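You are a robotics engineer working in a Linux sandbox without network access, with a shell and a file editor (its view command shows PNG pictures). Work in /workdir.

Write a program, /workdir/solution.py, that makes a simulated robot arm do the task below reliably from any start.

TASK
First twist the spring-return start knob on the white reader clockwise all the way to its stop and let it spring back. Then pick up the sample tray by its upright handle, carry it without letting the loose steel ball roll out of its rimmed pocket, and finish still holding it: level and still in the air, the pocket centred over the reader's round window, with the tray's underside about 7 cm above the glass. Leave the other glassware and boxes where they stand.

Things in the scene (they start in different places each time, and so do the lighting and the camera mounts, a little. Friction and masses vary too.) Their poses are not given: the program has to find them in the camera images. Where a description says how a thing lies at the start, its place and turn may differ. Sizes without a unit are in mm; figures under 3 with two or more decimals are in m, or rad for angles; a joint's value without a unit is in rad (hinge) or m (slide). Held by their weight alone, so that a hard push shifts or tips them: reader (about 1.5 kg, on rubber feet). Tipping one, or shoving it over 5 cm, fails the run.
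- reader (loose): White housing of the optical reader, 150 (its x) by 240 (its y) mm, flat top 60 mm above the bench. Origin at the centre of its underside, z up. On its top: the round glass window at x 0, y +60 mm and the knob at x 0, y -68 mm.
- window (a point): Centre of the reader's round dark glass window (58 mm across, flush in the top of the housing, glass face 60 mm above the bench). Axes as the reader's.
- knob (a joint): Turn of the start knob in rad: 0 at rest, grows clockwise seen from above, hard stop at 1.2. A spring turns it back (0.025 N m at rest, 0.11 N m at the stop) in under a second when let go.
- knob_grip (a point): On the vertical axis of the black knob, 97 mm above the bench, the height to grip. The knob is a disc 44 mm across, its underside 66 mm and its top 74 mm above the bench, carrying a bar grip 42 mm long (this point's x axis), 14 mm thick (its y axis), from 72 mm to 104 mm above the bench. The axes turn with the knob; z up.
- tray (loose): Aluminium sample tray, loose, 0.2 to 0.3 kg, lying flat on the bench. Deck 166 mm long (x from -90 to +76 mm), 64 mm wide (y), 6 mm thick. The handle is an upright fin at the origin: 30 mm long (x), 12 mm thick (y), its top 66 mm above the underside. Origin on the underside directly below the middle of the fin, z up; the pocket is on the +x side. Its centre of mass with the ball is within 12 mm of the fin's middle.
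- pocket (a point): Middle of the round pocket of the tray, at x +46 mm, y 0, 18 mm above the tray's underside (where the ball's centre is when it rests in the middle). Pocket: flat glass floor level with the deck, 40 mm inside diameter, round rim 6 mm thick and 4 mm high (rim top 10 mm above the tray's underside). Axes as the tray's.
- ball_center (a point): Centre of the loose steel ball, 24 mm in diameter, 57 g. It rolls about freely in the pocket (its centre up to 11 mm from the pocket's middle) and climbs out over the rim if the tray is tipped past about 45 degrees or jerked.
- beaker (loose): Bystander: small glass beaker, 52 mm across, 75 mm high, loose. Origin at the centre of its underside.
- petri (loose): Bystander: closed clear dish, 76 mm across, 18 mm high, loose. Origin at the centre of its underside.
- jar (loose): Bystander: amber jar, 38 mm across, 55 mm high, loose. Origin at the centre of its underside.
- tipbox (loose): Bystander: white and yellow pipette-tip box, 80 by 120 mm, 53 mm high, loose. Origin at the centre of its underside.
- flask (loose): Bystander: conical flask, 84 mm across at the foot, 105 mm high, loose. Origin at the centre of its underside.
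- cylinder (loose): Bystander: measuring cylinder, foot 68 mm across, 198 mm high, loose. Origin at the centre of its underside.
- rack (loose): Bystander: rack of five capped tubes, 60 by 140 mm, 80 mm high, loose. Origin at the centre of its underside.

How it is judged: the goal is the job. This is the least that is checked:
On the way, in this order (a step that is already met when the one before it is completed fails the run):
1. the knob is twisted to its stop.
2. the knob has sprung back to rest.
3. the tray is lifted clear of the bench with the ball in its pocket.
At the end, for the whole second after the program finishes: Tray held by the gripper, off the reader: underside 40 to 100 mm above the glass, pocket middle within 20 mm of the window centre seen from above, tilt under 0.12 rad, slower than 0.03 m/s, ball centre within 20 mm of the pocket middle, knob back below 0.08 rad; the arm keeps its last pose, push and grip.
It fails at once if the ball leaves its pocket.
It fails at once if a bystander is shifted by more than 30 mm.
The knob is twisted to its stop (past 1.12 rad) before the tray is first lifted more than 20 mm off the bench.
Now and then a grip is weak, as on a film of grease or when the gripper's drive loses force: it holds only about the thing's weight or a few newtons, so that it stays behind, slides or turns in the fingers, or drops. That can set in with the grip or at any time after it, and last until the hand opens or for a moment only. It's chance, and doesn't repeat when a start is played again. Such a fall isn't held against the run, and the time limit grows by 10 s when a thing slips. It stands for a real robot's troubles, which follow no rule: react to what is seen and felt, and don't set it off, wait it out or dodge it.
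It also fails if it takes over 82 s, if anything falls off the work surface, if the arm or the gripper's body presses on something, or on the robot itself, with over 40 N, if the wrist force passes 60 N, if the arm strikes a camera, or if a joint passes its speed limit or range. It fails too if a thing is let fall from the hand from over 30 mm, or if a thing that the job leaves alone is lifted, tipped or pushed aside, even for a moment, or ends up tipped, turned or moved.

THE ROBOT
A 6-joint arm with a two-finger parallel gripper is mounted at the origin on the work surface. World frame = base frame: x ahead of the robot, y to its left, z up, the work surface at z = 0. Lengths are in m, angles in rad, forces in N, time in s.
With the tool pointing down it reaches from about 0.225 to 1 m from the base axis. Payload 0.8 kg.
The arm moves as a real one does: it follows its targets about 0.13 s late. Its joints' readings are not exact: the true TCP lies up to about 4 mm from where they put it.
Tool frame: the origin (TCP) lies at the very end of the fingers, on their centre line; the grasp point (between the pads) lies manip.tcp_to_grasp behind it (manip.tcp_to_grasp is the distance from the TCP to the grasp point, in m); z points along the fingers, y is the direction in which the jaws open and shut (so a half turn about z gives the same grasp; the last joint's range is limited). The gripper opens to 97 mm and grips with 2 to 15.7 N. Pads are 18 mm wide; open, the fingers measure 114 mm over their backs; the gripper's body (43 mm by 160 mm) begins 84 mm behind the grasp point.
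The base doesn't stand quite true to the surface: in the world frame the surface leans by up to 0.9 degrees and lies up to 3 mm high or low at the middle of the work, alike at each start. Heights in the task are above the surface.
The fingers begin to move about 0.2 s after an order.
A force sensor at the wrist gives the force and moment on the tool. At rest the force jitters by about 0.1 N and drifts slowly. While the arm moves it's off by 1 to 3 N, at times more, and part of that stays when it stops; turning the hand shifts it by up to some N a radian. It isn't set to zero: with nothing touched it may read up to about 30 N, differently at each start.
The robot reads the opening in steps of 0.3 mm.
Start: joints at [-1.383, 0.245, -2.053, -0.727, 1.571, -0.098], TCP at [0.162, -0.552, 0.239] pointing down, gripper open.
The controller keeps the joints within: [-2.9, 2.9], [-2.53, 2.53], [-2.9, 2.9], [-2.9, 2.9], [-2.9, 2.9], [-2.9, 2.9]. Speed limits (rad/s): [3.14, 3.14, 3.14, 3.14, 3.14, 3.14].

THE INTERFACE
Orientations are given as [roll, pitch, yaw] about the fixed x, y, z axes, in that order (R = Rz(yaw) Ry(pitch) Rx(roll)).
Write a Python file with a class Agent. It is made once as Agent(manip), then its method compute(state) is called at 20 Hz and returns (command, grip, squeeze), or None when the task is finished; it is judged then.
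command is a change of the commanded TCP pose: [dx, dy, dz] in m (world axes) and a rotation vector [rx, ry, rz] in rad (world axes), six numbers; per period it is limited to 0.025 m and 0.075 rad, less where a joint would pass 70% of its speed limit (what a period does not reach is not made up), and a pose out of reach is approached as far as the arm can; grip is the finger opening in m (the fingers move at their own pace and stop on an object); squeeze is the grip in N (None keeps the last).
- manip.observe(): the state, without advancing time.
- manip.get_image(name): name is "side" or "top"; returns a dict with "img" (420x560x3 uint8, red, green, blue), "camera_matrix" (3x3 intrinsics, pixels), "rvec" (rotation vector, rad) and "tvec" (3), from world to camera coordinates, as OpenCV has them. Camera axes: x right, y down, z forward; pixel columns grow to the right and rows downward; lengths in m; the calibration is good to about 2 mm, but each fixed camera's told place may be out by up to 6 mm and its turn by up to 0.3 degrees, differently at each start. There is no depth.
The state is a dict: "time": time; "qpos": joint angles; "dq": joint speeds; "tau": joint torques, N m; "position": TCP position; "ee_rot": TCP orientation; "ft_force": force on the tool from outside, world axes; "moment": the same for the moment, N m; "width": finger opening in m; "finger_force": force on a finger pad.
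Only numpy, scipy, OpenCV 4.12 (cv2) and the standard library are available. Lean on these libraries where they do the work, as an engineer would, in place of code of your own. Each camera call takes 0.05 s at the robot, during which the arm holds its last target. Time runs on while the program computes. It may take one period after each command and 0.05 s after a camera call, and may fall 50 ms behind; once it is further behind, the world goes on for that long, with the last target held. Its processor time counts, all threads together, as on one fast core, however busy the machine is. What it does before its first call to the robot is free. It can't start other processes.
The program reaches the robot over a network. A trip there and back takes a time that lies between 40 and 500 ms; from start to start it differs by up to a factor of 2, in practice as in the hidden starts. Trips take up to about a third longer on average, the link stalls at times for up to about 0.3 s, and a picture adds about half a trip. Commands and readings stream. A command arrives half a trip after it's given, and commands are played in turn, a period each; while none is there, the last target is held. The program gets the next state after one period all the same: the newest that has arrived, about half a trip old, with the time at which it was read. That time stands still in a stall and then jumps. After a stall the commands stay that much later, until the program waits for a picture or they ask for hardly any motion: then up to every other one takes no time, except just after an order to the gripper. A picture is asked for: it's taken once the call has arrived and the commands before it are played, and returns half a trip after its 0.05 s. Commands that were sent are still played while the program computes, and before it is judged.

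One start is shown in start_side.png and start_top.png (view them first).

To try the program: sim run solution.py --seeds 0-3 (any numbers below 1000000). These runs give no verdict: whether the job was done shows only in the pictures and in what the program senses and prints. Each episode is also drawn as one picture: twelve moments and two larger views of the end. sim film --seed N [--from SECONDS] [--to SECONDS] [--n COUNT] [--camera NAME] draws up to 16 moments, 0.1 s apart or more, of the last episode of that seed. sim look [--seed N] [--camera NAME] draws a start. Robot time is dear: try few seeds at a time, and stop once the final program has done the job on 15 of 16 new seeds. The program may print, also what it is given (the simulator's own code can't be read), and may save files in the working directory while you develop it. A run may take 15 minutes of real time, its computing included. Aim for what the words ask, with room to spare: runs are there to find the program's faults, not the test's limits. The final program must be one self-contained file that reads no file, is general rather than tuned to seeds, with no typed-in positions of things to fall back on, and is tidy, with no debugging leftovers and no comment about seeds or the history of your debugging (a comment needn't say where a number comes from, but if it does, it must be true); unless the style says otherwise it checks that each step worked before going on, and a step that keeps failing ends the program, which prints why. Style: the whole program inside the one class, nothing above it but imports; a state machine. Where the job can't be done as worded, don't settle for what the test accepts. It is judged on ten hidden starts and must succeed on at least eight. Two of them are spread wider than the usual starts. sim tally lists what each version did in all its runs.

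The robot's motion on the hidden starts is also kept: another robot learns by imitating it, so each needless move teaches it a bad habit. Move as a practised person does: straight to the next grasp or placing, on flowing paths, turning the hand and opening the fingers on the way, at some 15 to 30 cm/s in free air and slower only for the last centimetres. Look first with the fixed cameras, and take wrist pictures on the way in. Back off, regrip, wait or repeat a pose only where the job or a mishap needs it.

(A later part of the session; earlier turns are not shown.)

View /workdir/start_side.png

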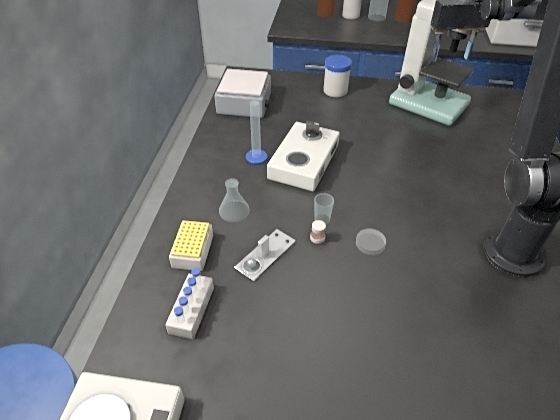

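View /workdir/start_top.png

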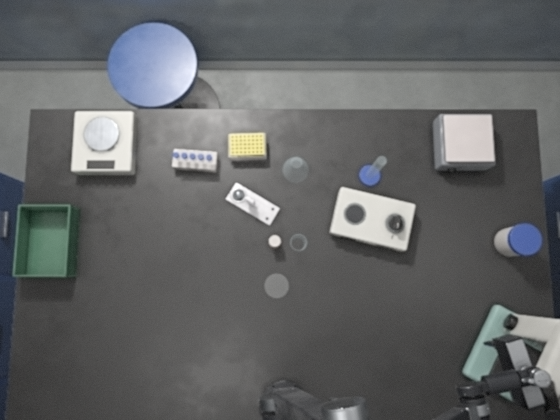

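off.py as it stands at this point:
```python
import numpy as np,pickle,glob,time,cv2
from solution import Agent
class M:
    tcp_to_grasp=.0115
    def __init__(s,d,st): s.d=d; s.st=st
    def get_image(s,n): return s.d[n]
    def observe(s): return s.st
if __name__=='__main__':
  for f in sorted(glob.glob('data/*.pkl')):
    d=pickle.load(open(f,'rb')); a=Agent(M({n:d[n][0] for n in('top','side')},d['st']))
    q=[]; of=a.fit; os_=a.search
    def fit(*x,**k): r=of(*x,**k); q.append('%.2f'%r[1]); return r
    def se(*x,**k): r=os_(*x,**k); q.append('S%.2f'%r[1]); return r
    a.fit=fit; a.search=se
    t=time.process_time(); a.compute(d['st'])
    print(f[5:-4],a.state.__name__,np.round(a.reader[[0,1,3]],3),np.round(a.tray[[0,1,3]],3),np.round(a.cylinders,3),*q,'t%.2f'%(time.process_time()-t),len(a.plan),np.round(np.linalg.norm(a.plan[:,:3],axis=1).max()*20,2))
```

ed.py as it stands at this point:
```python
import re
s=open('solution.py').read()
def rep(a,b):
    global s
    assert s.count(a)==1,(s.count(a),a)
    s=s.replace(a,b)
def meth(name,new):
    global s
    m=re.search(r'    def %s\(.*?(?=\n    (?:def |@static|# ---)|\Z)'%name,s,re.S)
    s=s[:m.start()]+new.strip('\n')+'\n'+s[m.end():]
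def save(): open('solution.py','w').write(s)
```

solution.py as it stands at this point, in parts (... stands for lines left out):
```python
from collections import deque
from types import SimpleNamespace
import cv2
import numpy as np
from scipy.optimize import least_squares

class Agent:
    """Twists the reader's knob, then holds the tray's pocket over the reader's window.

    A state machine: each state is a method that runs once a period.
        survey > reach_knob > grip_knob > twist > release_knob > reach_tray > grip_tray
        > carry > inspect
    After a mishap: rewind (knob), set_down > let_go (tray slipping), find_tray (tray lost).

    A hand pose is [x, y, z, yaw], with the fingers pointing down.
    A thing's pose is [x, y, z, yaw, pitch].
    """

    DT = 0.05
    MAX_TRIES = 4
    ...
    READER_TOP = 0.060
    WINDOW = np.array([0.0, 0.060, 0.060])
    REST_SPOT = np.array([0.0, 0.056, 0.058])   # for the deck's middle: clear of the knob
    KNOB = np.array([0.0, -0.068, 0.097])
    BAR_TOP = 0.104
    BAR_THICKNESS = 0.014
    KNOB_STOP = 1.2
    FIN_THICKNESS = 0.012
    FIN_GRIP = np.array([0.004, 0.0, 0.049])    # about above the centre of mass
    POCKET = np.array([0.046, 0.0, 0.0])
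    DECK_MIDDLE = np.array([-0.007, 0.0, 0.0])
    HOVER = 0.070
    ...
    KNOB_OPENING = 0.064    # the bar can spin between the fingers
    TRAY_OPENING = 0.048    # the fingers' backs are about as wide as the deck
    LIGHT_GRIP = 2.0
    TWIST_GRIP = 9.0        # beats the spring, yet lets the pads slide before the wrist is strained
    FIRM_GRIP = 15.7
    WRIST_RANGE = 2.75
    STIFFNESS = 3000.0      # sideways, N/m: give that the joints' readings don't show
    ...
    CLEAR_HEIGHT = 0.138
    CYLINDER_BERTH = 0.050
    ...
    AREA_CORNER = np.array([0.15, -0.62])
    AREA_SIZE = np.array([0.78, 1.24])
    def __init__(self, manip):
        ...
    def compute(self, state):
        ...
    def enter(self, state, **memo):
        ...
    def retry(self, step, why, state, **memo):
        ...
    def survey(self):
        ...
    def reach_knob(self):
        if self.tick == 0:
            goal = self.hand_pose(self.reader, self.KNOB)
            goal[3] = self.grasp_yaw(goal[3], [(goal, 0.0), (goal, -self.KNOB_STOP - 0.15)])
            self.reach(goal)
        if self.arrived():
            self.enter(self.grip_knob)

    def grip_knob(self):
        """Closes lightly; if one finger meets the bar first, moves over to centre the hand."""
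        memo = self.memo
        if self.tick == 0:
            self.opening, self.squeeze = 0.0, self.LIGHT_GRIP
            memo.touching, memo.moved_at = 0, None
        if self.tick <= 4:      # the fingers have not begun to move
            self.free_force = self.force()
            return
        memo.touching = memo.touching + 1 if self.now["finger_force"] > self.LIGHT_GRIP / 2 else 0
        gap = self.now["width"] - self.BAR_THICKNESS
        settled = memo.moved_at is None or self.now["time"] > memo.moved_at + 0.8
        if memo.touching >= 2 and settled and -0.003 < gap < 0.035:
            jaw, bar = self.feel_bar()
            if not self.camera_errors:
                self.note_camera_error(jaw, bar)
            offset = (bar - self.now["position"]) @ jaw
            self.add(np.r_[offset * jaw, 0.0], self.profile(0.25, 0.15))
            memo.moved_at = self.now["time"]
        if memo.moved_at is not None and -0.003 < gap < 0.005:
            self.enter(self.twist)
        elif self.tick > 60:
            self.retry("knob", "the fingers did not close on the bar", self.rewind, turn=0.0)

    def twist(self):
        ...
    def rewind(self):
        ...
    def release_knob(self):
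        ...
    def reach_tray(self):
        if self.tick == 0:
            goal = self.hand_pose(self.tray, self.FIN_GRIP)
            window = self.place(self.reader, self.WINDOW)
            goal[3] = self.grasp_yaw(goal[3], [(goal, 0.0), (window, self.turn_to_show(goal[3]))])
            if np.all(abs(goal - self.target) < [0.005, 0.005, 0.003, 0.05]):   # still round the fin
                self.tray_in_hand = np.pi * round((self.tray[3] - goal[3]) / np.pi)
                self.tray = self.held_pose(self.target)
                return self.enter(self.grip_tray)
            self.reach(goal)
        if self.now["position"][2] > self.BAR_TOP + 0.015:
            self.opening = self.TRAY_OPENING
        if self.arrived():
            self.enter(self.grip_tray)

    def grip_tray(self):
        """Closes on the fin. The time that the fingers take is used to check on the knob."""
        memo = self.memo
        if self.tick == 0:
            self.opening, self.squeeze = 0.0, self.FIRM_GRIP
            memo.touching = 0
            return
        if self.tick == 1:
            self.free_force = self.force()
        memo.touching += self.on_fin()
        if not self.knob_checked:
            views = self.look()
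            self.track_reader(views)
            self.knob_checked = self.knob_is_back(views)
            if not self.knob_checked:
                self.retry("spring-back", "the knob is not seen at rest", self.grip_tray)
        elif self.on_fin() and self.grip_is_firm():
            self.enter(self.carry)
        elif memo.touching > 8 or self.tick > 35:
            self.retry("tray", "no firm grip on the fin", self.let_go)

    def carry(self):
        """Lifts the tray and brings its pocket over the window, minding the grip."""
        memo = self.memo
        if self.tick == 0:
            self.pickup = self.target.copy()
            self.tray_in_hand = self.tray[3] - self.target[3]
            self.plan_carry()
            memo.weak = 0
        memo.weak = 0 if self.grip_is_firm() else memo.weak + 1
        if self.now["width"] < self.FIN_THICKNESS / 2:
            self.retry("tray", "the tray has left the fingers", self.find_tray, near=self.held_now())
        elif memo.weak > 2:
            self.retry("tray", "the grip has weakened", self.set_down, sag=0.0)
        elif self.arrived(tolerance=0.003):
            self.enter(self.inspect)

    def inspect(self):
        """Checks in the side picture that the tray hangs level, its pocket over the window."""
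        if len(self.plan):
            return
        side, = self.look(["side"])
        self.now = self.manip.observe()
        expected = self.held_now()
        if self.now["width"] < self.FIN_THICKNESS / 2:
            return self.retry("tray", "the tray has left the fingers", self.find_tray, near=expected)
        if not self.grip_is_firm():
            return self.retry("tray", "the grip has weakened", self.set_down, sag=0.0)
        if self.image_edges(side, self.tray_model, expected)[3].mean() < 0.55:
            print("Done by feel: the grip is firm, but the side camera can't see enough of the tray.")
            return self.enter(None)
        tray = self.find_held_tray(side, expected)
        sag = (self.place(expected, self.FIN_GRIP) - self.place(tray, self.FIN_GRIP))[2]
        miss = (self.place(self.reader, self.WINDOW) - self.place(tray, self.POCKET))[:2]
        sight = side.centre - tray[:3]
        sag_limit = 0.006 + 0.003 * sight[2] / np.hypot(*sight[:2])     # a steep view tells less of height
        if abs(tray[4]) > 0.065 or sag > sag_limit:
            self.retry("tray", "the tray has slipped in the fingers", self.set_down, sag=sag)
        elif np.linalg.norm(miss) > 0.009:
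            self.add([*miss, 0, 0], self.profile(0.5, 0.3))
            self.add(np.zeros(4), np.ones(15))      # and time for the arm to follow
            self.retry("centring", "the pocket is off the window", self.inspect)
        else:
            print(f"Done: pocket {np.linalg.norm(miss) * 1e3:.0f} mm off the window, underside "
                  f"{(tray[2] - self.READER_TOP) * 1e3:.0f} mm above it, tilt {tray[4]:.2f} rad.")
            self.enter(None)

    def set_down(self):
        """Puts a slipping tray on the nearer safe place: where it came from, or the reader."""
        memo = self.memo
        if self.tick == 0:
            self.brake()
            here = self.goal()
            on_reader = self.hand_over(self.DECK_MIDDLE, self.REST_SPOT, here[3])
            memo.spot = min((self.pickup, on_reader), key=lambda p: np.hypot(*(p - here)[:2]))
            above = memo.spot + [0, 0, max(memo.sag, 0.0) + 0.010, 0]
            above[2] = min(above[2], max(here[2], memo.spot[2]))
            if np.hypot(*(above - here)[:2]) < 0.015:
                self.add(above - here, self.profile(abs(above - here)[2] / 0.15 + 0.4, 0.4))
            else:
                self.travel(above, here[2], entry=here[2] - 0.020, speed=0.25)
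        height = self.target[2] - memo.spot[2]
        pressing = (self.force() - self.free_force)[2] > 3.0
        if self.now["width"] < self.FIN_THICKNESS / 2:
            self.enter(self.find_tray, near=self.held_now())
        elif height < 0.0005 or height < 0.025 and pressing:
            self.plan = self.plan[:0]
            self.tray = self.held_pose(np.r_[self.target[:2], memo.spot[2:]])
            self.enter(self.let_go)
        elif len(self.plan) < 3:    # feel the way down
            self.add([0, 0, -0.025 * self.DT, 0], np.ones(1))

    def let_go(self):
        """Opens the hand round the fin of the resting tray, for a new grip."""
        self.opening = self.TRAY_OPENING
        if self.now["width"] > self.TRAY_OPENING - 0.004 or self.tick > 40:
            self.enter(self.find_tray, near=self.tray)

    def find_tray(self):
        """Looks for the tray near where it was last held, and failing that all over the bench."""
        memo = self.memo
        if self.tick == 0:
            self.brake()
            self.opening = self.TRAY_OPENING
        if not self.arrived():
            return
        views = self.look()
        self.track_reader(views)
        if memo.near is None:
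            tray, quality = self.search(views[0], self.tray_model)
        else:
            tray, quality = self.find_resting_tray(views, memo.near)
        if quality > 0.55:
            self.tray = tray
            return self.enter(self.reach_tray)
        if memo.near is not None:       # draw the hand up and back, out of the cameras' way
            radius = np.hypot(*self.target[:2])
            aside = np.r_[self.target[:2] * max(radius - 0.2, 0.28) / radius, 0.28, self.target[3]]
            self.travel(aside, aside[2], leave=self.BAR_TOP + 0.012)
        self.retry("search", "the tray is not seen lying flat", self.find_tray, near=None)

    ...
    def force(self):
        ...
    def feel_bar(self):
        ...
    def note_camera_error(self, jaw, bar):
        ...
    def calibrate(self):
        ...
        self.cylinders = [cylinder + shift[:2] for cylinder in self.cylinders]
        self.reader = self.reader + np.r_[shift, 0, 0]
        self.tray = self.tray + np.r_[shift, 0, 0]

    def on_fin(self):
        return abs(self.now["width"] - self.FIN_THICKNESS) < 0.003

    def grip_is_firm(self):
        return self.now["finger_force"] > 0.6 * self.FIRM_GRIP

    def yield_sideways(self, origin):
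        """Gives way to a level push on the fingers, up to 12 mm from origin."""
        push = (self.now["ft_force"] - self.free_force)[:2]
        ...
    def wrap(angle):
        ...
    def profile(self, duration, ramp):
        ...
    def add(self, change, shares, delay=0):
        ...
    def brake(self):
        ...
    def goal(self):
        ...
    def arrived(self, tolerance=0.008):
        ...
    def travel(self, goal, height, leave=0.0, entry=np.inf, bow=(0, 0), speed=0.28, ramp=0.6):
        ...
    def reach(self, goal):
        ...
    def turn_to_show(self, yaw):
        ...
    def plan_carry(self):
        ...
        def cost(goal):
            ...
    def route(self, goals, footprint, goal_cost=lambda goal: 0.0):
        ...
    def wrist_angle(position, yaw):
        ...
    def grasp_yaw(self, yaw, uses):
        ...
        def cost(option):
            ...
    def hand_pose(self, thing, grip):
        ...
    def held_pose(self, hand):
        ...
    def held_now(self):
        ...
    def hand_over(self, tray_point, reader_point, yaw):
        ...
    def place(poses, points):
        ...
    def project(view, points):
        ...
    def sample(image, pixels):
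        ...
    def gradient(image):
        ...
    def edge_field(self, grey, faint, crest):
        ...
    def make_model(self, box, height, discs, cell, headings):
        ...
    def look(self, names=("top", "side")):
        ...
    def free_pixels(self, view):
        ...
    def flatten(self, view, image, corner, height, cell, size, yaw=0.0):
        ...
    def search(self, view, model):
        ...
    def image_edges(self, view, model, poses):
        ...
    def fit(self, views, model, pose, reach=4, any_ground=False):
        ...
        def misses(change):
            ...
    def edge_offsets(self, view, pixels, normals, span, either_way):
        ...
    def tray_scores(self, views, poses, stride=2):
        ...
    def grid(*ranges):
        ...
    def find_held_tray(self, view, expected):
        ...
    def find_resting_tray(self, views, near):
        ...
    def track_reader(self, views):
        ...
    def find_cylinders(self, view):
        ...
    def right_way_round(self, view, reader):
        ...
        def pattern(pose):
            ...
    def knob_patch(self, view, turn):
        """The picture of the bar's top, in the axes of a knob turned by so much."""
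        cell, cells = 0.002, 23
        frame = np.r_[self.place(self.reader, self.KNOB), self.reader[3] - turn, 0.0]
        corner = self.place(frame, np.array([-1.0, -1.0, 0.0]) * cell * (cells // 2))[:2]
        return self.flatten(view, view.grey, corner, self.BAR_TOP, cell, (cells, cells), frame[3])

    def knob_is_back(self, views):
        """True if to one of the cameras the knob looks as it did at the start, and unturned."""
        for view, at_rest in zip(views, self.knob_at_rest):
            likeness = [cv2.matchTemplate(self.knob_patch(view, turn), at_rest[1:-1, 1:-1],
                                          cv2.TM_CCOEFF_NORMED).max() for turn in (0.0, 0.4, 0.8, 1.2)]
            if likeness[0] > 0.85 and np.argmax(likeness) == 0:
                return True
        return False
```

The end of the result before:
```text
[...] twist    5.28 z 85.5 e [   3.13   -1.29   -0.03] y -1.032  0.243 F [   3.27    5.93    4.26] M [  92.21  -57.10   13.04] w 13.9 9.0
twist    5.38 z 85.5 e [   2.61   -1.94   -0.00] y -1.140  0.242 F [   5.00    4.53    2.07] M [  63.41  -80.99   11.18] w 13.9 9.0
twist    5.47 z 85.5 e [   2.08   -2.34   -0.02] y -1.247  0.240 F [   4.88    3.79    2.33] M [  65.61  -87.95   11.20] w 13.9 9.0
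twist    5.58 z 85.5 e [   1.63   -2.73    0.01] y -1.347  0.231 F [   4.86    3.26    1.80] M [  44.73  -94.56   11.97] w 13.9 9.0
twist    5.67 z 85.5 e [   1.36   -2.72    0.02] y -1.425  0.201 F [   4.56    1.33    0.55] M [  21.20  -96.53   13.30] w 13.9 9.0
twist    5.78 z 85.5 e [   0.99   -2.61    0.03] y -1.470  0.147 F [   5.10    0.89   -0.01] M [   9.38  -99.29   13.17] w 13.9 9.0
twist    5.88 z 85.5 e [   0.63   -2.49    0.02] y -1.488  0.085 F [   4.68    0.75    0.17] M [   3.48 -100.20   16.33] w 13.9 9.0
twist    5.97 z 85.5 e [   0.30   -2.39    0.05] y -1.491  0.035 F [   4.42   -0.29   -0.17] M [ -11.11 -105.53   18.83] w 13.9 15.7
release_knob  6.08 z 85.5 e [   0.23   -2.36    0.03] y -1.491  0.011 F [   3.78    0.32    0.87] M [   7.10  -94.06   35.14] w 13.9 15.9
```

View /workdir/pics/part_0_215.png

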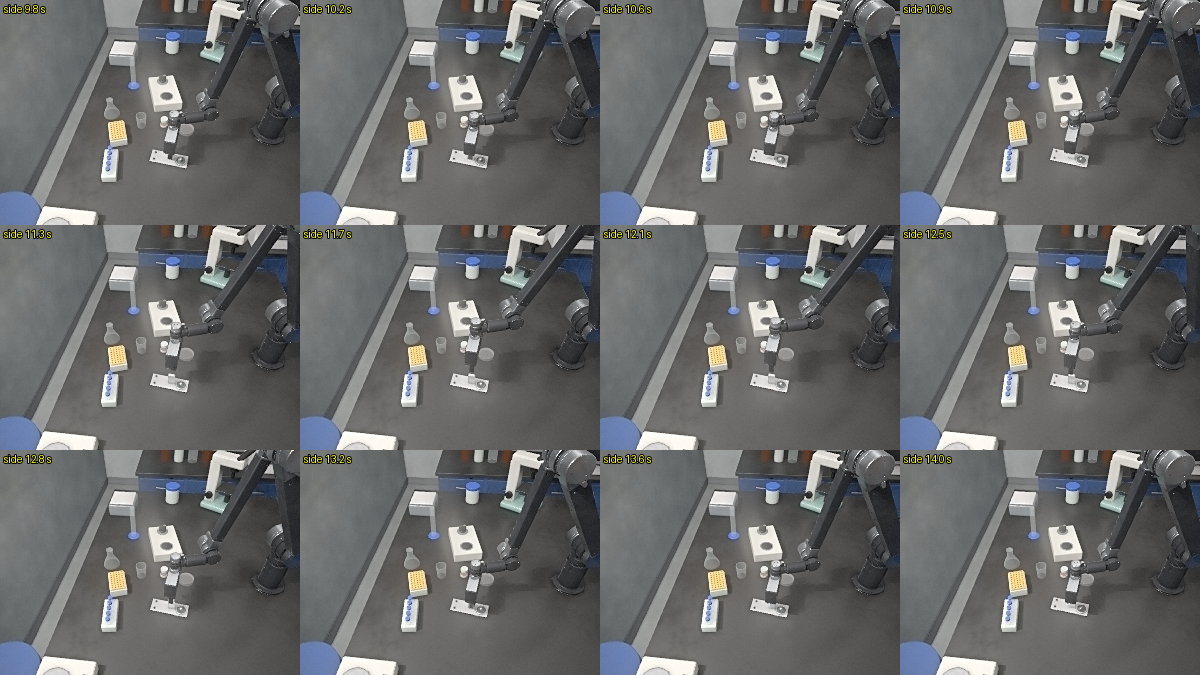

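```bash
cd /workdir; grep 'knob \[\[' o.txt; cat > v5.py <<'E'
import sys
from off import *
rows=[]
for k in sys.argv[1:]:
    L,P=pickle.load(open('logs/%s.pk'%k,'rb'))
    m=M(P[0][2],P[0][1]); a=Agent(m); a.compute(P[0][1]); row=[]
    def add(vs):
        for v in vs:
            u=a.project(v,a.place(a.reader,a.KNOB)); row.append(cv2.resize(cv2.getRectSubPix(v.image,(44,44),tuple(map(float,u))),(230,230),interpolation=cv2.INTER_CUBIC))
            row.append(cv2.resize(np.dstack([a.knob_patch(v,0)]*3).astype(np.uint8),(230,230),interpolation=cv2.INTER_NEAREST))
    add(a.look())
    tag,st,c,x=[p for p in P if p[0]=='grip_tray'][0]
    m.d=c;a.now=st;a.target=x['target'];a.reader=x['reader'];a.camera_shift=x['shift']; vs=a.look(); a.track_reader(vs); add(vs); rows.append(np.hstack(row))
cv2.imwrite('a.png',np.vstack(rows)[...,::-1])
E
python3 v5.py 7779 7288 6315 7387
```

View /workdir/a.png

```text
      knob [[1.0, 0.95, 0.73, 0.48], [1.0, 0.86, 0.62, 0.37]]
      knob [[0.83, 0.82, 0.73, 0.64], [0.73, 0.37, -0.0, -0.02]]
      knob [[0.82, 0.81, 0.73, 0.64], [0.56, 0.25, -0.03, -0.02]]
      knob [[0.83, 0.82, 0.74, 0.65], [0.56, 0.24, -0.03, -0.03]]
      knob [[0.84, 0.82, 0.72, 0.63], [0.73, 0.35, -0.01, -0.02]]
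      knob [[0.98, 0.95, 0.78, 0.53], [0.9, 0.78, 0.4, 0.09]]
      knob [[0.98, 0.91, 0.74, 0.51], [0.8, 0.75, 0.47, 0.16]]
```

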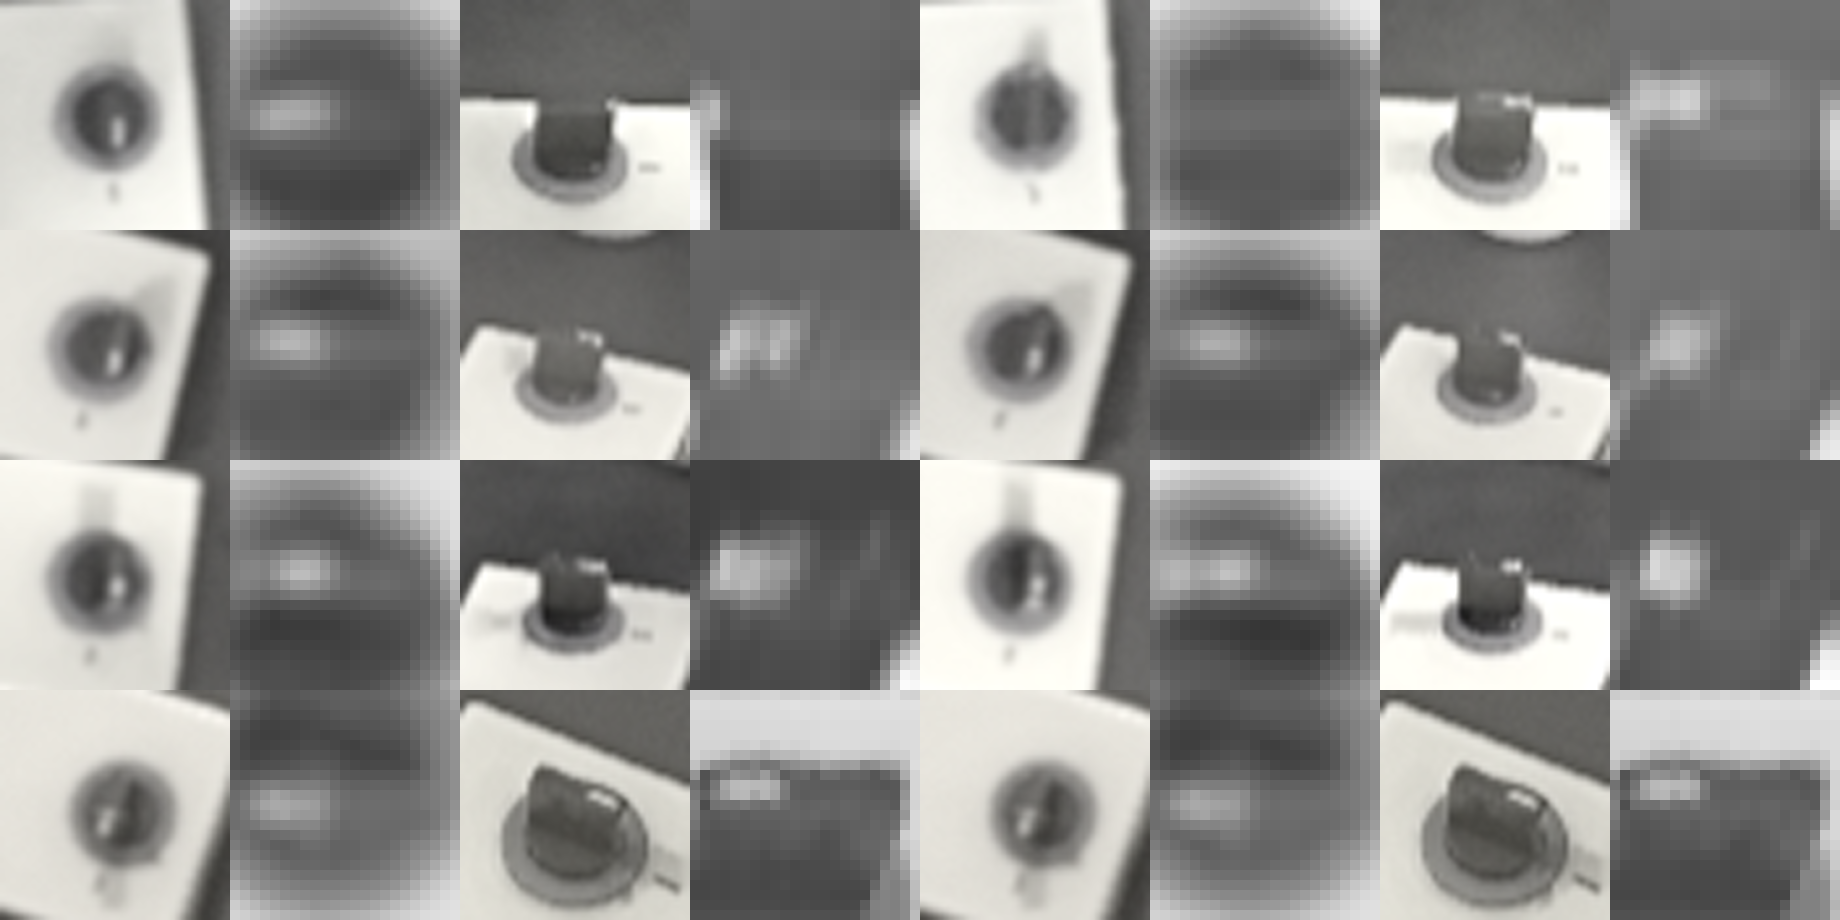

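```bash
cd /workdir; python3 - <<'E'
from ed import *
rep("cell, cells = 0.002, 23","cell, cells = 0.002, 17")
meth('knob_is_back','''
    def knob_is_back(self, views):
        """True if the bar's top, in both cameras taken together, lies as it did at the start."""
        def likeness(turn):
            return sum(cv2.matchTemplate(self.knob_patch(view, turn), at_rest[1:-1, 1:-1],
                                         cv2.TM_CCOEFF_NORMED).max()
                       for view, at_rest in zip(views, self.knob_at_rest))

        return likeness(0.0) + 0.15 > max(likeness(turn) for turn in (0.6, 0.9, 1.2))
''')
save()
E
cat > t10.py <<'E'
from off import *
for f in sorted(glob.glob('logs/*.pk')):
    L,P=pickle.load(open(f,'rb')); G=[p for p in P if p[0]=='grip_tray' and len(p)>3]
    if not G: continue
    m=M(P[0][2],P[0][1]); a=Agent(m); a.compute(P[0][1]); v0=a.look(); rest=a.knob_at_rest; fake=[a.knob_patch(v,-1.2) for v in v0]
    for tag,st,c,x in G:
        m.d=c;a.now=st;a.target=x['target'];a.reader=x['reader'];a.camera_shift=x.get('shift',a.camera_shift); vs=a.look(); a.track_reader(vs)
        S=np.array([[cv2.matchTemplate(a.knob_patch(v,t),r[1:-1,1:-1],cv2.TM_CCOEFF_NORMED).max() for t in (0,.6,.9,1.2)] for v,r in zip(vs,rest)])
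        a.knob_at_rest=rest; ok=a.knob_is_back(vs); a.knob_at_rest=fake
        print(f[5:9],np.round(S.astype(float),2).tolist(),'margin %.2f'%(S.sum(0)[0]-S.sum(0)[1:].max()),ok,'turned reference:',a.knob_is_back(vs))
E
python3 t10.py
```

```text
0306 [[0.98, 0.68, 0.37, 0.06], [1.0, 0.77, 0.53, 0.27]] margin 0.53 True turned reference: True
0941 [[0.99, 0.73, 0.51, 0.28], [0.98, 0.69, 0.29, -0.01]] margin 0.54 True turned reference: True
1207 [[0.96, 0.67, 0.32, 0.04], [0.9, 0.62, 0.4, 0.26]] margin 0.57 True turned reference: True
3114 [[0.74, 0.41, 0.12, -0.03], [0.85, 0.67, 0.43, 0.27]] margin 0.51 True turned reference: True
3594 [[1.0, 0.78, 0.5, 0.19], [1.0, 0.76, 0.52, 0.27]] margin 0.46 True turned reference: True
3990 [[0.99, 0.67, 0.31, 0.1], [1.0, 0.76, 0.57, 0.36]] margin 0.56 True turned reference: True
4626 [[0.96, 0.62, 0.17, 0.02], [0.99, 0.67, 0.51, 0.33]] margin 0.65 True turned reference: True
4882 [[0.91, 0.49, 0.1, -0.06], [0.99, 0.76, 0.55, 0.31]] margin 0.65 True turned reference: True
5130 [[0.98, 0.61, 0.22, -0.0], [1.0, 0.72, 0.51, 0.32]] margin 0.65 True turned reference: True
6200 [[0.98, 0.63, 0.26, -0.02], [0.94, 0.52, 0.32, 0.14]] margin 0.77 True turned reference: True
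6315 [[0.97, 0.78, 0.53, 0.27], [0.92, 0.62, 0.32, 0.1]] margin 0.49 True turned reference: True
6681 [[1.0, 0.74, 0.44, 0.3], [1.0, 0.29, 0.17, 0.03]] margin 0.96 True turned reference: True
6968 [[0.96, 0.63, 0.28, 0.02], [1.0, 0.74, 0.51, 0.3]] margin 0.58 True turned reference: True
7288 [[0.98, 0.61, 0.31, 0.05], [0.86, 0.74, 0.46, 0.18]] margin 0.49 True turned reference: True
7337 [[0.98, 0.62, 0.31, 0.16], [0.99, 0.6, 0.26, 0.1]] margin 0.75 True turned reference: True
7387 [[1.0, 0.63, 0.28, 0.09], [1.0, 0.68, 0.52, 0.35]] margin 0.68 True turned reference: True
7448 [[0.99, 0.53, 0.15, -0.09], [1.0, 0.78, 0.55, 0.29]] margin 0.67 True turned reference: True
7450 [[0.96, 0.68, 0.38, 0.14], [0.94, 0.76, 0.43, 0.16]] margin 0.47 True turned reference: True
7523 [[0.99, 0.64, 0.18, -0.09], [1.0, 0.67, 0.46, 0.27]] margin 0.69 True turned reference: True
7779 [[0.68, 0.34, 0.18, 0.09], [0.53, 0.41, 0.37, 0.29]] margin 0.46 True turned reference: True
7779 [[0.65, 0.32, 0.18, 0.09], [0.43, 0.27, 0.28, 0.27]] margin 0.48 True turned reference: True
7779 [[0.67, 0.36, 0.21, 0.1], [0.42, 0.26, 0.27, 0.27]] margin 0.48 True turned reference: True
7779 [[0.63, 0.27, 0.14, 0.06], [0.51, 0.4, 0.35, 0.28]] margin 0.48 True turned reference: True
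9424 [[0.96, 0.72, 0.52, 0.26], [0.95, 0.71, 0.49, 0.3]] margin 0.48 True turned reference: True
```

```bash
cd /workdir; sed -i 's/knob_patch(v,-1.2)/knob_patch(v,1.2)/' t10.py; python3 t10.py | awk '{print $NF}' | sort | uniq -c; sim run solution.py --seeds 300-307 | grep -v printed: | sed 's/peaks (.*limit)//'
```

```bash
cd /workdir; sim run solution.py --seeds 308-315 | grep -v printed: | sed 's/peaks (.*limit)//'
```

```text
     24 False
seed 300: ran (16.83 s, 0.47 s of it while the program computed)
  : {'wrist_N': 7.99, 'joint_speed': 0.49}
    Done: pocket 1 mm off the window, underside 75 mm above it, tilt 0.01 rad.
seed 301: ran (15.96 s, 0.58 s of it while the program computed)
  : {'wrist_N': 5.63, 'joint_speed': 0.46}
    Done: pocket 6 mm off the window, underside 69 mm above it, tilt -0.00 rad.
seed 302: ran (14.53 s, 0.66 s of it while the program computed)
  : {'wrist_N': 15.45, 'joint_speed': 0.35}
    Done: pocket 2 mm off the window, underside 67 mm above it, tilt 0.02 rad.
seed 303: stopped at 11.63 s: the force at the wrist passed 60 N (11.63 s, 0.74 s of it while the program computed)
  : {'wrist_N': 61.17, 'joint_speed': 0.57}
    11.0 s: the grip has weakened; trying again.
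seed 304: ran (15.73 s, 0.51 s of it while the program computed)
  : {'wrist_N': 9.79, 'joint_speed': 0.35}
    Done: pocket 2 mm off the window, underside 70 mm above it, tilt -0.05 rad.
seed 305: ran (15.96 s, 0.53 s of it while the program computed)
  : {'wrist_N': 6.65, 'joint_speed': 0.48}
    Done: pocket 6 mm off the window, underside 72 mm above it, tilt -0.01 rad.
seed 306: ran (16.65 s, 0.41 s of it while the program computed)
  : {'wrist_N': 5.3, 'joint_speed': 0.51}
    Done: pocket 3 mm off the window, underside 70 mm above it, tilt -0.00 rad.
seed 307: ran (14.92 s, 0.65 s of it while the program computed)
  : {'wrist_N': 6.88, 'joint_speed': 0.35}
    Done: pocket 1 mm off the window, underside 69 mm above it, tilt -0.01 rad.
seed 300 drawn, picture: /workdir/pics/film_81_300.png
seed 301 drawn, picture: /workdir/pics/film_81_301.png
seed 302 drawn, picture: /workdir/pics/film_81_302.png
seed 303 drawn, picture: /workdir/pics/film_81_303.png
seed 304 drawn, picture: /workdir/pics/film_81_304.png
seed 305 drawn, picture: /workdir/pics/film_81_305.png
seed 306 drawn, picture: /workdir/pics/film_81_306.png
seed 307 drawn, picture: /workdir/pics/film_81_307.png
8 run
```

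```text
seed 308: ran (15.85 s, 0.51 s of it while the program computed)
  : {'wrist_N': 7.64, 'joint_speed': 0.5}
    Done: pocket 4 mm off the window, underside 68 mm above it, tilt 0.02 rad.
seed 309: ran (14.65 s, 0.53 s of it while the program computed)
  : {'wrist_N': 22.31, 'joint_speed': 0.35}
    Done: pocket 1 mm off the window, underside 72 mm above it, tilt -0.00 rad.
seed 310: ran (14.53 s, 0.75 s of it while the program computed)
  : {'wrist_N': 5.12, 'joint_speed': 0.35}
    Done: pocket 2 mm off the window, underside 73 mm above it, tilt 0.02 rad.
seed 311: ran (14.36 s, 0.46 s of it while the program computed)
  : {'wrist_N': 8.29, 'joint_speed': 0.35}
    Done: pocket 7 mm off the window, underside 74 mm above it, tilt -0.01 rad.
seed 312: ran (15.49 s, 0.47 s of it while the program computed)
  : {'wrist_N': 8.24, 'joint_speed': 0.35}
    Done: pocket 1 mm off the window, underside 71 mm above it, tilt -0.03 rad.
seed 313: ran (14.11 s, 0.48 s of it while the program computed)
  : {'wrist_N': 7.24, 'joint_speed': 0.35}
    Done: pocket 1 mm off the window, underside 72 mm above it, tilt -0.01 rad.
seed 314: ran (14.89 s, 0.57 s of it while the program computed)
  : {'wrist_N': 4.45, 'joint_speed': 0.35}
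    Done: pocket 2 mm off the window, underside 70 mm above it, tilt 0.01 rad.
seed 315: ran (13.75 s, 0.51 s of it while the program computed)
  : {'wrist_N': 15.25, 'joint_speed': 0.35}
    Done: pocket 3 mm off the window, underside 71 mm above it, tilt 0.03 rad.
seed 308 drawn, picture: /workdir/pics/film_89_308.png
seed 309 drawn, picture: /workdir/pics/film_89_309.png
seed 310 drawn, picture: /workdir/pics/film_89_310.png
seed 311 drawn, picture: /workdir/pics/film_89_311.png
seed 312 drawn, picture: /workdir/pics/film_89_312.png
seed 313 drawn, picture: /workdir/pics/film_89_313.png
seed 314 drawn, picture: /workdir/pics/film_89_314.png
seed 315 drawn, picture: /workdir/pics/film_89_315.png
8 run
```

```bash
cd /workdir; sim film --seed 303 --from 10.1 --to 11.6 --n 16; cp pics/part_0_303.png c.png; ls pics | grep 303
```

View /workdir/c.png

View /workdir/pics/film_81_303.png

```text
picture: /workdir/pics/part_1_303.png
film_81_303.png
part_1_303.png
cp: cannot stat 'pics/part_0_303.png': No such file or directory
```

```text
The path /workdir/c.png does not exist. Please provide a valid path.
```

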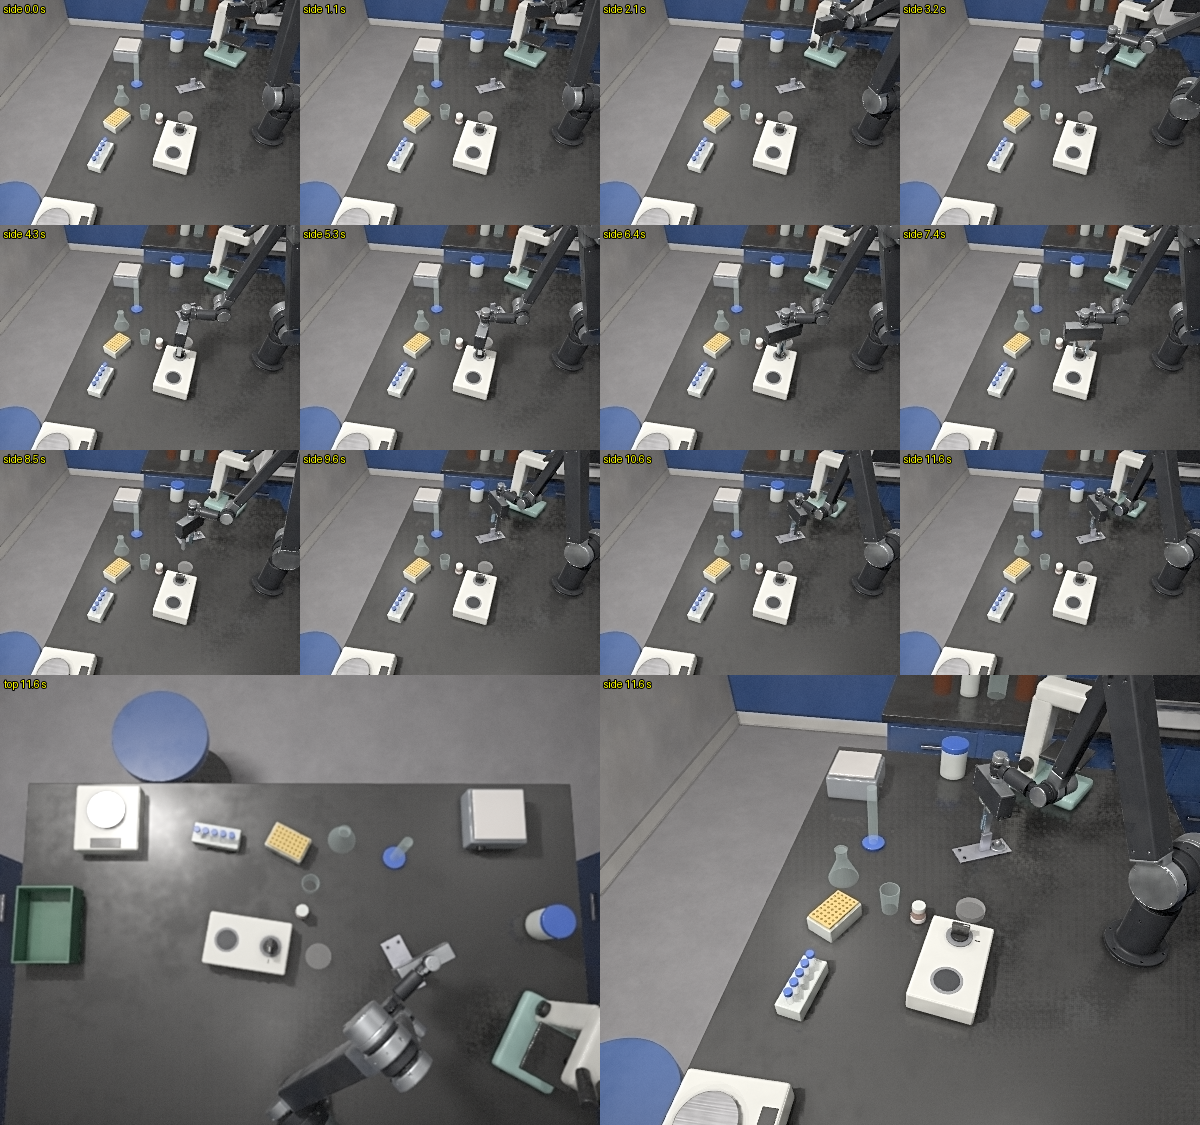

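```bash
cd /workdir; python3 - <<'E'
from ed import *
rep("After a mishap: rewind (knob), set_down > let_go (tray slipping), find_tray (tray lost).","After a mishap: rewind (knob), halt > set_down > let_go (tray slipping), find_tray (tray lost).")
rep('''        if self.now["width"] < self.FIN_THICKNESS / 2:
            self.retry("tray", "the tray has left the fingers", self.find_tray, near=self.held_now())
        elif memo.weak > 2:
            self.retry("tray", "the grip has weakened", self.set_down, sag=0.0)''','''        if self.hand_is_empty():
            self.retry("tray", "the tray has left the fingers", self.find_tray, near=self.held_now())
        elif memo.weak > 2:
            self.retry("tray", "the grip has weakened", self.halt)''')
rep('''        if self.now["width"] < self.FIN_THICKNESS / 2:
            return self.retry(''','''        if self.hand_is_empty():
            return self.retry(''')
rep('''    def set_down(self):''','''    def halt(self):
        """Stops. A rising hand may yet slide off the fin, and must not then come down on it."""
        if self.tick == 0:
            self.brake()
            self.memo.rising = self.goal()[2] > self.now["position"][2] + 0.004
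        if self.hand_is_empty():
            self.enter(self.find_tray, near=self.held_now())
        elif not self.memo.rising or self.arrived(tolerance=0.003):
            self.enter(self.set_down, sag=0.0)

    def set_down(self):''')
rep('''            self.brake()
            here = self.goal()''','''            here = self.goal()''')
rep('''        if self.now["width"] < self.FIN_THICKNESS / 2:
            self.enter(self.find_tray, near=self.held_now())
        elif height''','''        if self.hand_is_empty():     # pull up at once, before the closed fingers meet the fin
            self.plan = self.plan[:0]
            self.add([0, 0, self.now["position"][2] + 0.010 - self.target[2], 0], np.ones(4) / 4)
            self.enter(self.find_tray, near=self.held_now(), braked=True)
        elif height''')
rep(", braked=True","")
rep('''        if self.tick == 0:
            self.brake()
            self.opening = self.TRAY_OPENING
        if not self.arrived():
            return
''','''        self.opening = self.TRAY_OPENING
        if not self.arrived() or not self.hand_is_open() and self.tick < 40:
            return
''')
rep('''        if self.hand_is_empty():
            self.retry("tray", "the tray has left the fingers", self.find_tray, near=self.held_now())''','''        if self.hand_is_empty():
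            self.brake()
            self.retry("tray", "the tray has left the fingers", self.find_tray, near=self.held_now())''')
rep('''if self.now["width"] > self.TRAY_OPENING - 0.004 or self.tick > 40:''','''if self.hand_is_open() or self.tick > 40:''')
rep('''    def grip_is_firm(self):''','''    def hand_is_empty(self):
        return self.now["width"] < self.FIN_THICKNESS - 0.003

    def hand_is_open(self):
        return self.now["width"] > self.TRAY_OPENING - 0.004

    def grip_is_firm(self):''')
save()
E
cat > fault2.py <<'E'

Logged=Agent
class Agent(Logged):
    # test harness only: the drive reads weak and the tray stays behind / slides out during set-down
    phase=0
    def compute(s,st):
        if s.phase==0 and s.state.__name__=='carry' and s.tick>=T: s.phase=1; print('  FAULT',st['time'])
        if s.phase==1: st=dict(st,finger_force=4.)
        return super().compute(st)
    def hook(s,out):
        if s.phase<2 and out[1]>.02 and s.pickup is not None: s.phase=2
        if STAY and s.phase<2 and s.pickup is not None:
            s.off=getattr(s,'off',False) or s.target[2]>.070
            return out[0],(0. if s.off else .0135),4.
        if not STAY and s.phase==1 and s.state.__name__=='set_down' and s.target[2]<s.memo.spot[2]+.075:
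            s.k=getattr(s,'k',0)+1
            return out[0],(.016 if s.k<3 else 0.),4.
        return out
E
mk(){ (cat solution.py wrap.py fault2.py; echo "T=$2;STAY=$3") > $1; }
mk f1.py 4 1; mk f2.py 8 1; mk f3.py 14 0; mk f4.py 45 0
for p in "f1 303" "f2 303" "f3 303" "f4 17"; do set -- $p; sim run $1.py --seeds $2 | grep -v -e 'knob \[' -e printed -e drawn -e calib -e '1 run'| sed 's/peaks (.*limit)//'; done
```

```text
seed 303: ran (18.46 s, 0.74 s of it while the program computed)
  : {'wrist_N': 8.35, 'joint_speed': 0.57}
    10.8 s: the grip has weakened; trying again.
      resting [-0.2  2.1  0.   9.2  0. ] 0.95
      held [-0.7 -0.2  0.5  0.  13.6]
    Done: pocket 2 mm off the window, underside 71 mm above it, tilt 0.01 rad.
    7545 reach_knob 0.0 | grip_knob 4.4 | twist 5.0 | release_knob 6.7 | reach_tray 7.1 | grip_tray 10.1 | carry 10.6 | halt 10.8 | set_down 11.1 | let_go 11.8 | grip_tray 12.3 | carry 13.1 | end 16.9
seed 303: ran (18.39 s, 0.68 s of it while the program computed)
  : {'wrist_N': 8.47, 'joint_speed': 0.57}
    10.7 s: the grip has weakened; trying again.
      resting [-0.5  2.2  0.   7.7  0. ] 0.96
      held [-0.9 -0.2  0.3  0.  12.6]
    Done: pocket 2 mm off the window, underside 71 mm above it, tilt 0.01 rad.
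    7545 reach_knob 0.0 | grip_knob 4.3 | twist 5.0 | release_knob 6.7 | reach_tray 7.0 | grip_tray 10.0 | carry 10.5 | halt 10.7 | set_down 11.0 | let_go 11.7 | grip_tray 12.2 | carry 13.0 | end 16.8
seed 303: ran (20.86 s, 0.79 s of it while the program computed)
  : {'wrist_N': 8.62, 'joint_speed': 0.57}
      FAULT 11.25
    11.3 s: the grip has weakened; trying again.
      resting [ -0.1   3.8 -46.    0.4   0. ] 0.93
      held [-1.8 -0.4 -0.5  0.  13.5]
    Done: pocket 3 mm off the window, underside 70 mm above it, tilt 0.01 rad.
    7545 reach_knob 0.0 | grip_knob 4.3 | twist 4.9 | release_knob 6.6 | reach_tray 7.0 | grip_tray 10.0 | carry 10.5 | halt 11.3 | set_down 11.9 | find_tray 13.0 | reach_tray 13.6 | grip_tray 15.0 | carry 15.5 | end 19.3
seed 17: ran (18.61 s, 1.13 s of it while the program computed)
  : {'wrist_N': 6.54, 'joint_speed': 0.35}
      FAULT 12.5167
    12.6 s: the grip has weakened; trying again.
      resting [ -9.5  -0.2 -71.7  90.    0. ] 0.78
      held [-0.2 -0.1 -0.7  0.  -7. ]
    Done: pocket 1 mm off the window, underside 69 mm above it, tilt -0.01 rad.
    3114 reach_knob 0.0 | grip_knob 3.8 | twist 4.5 | release_knob 6.3 | reach_tray 6.7 | grip_tray 9.7 | carry 10.2 | set_down 12.6 | find_tray 13.1 | reach_tray 13.7 | grip_tray 15.5 | carry 16.0 | end 17.1
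```

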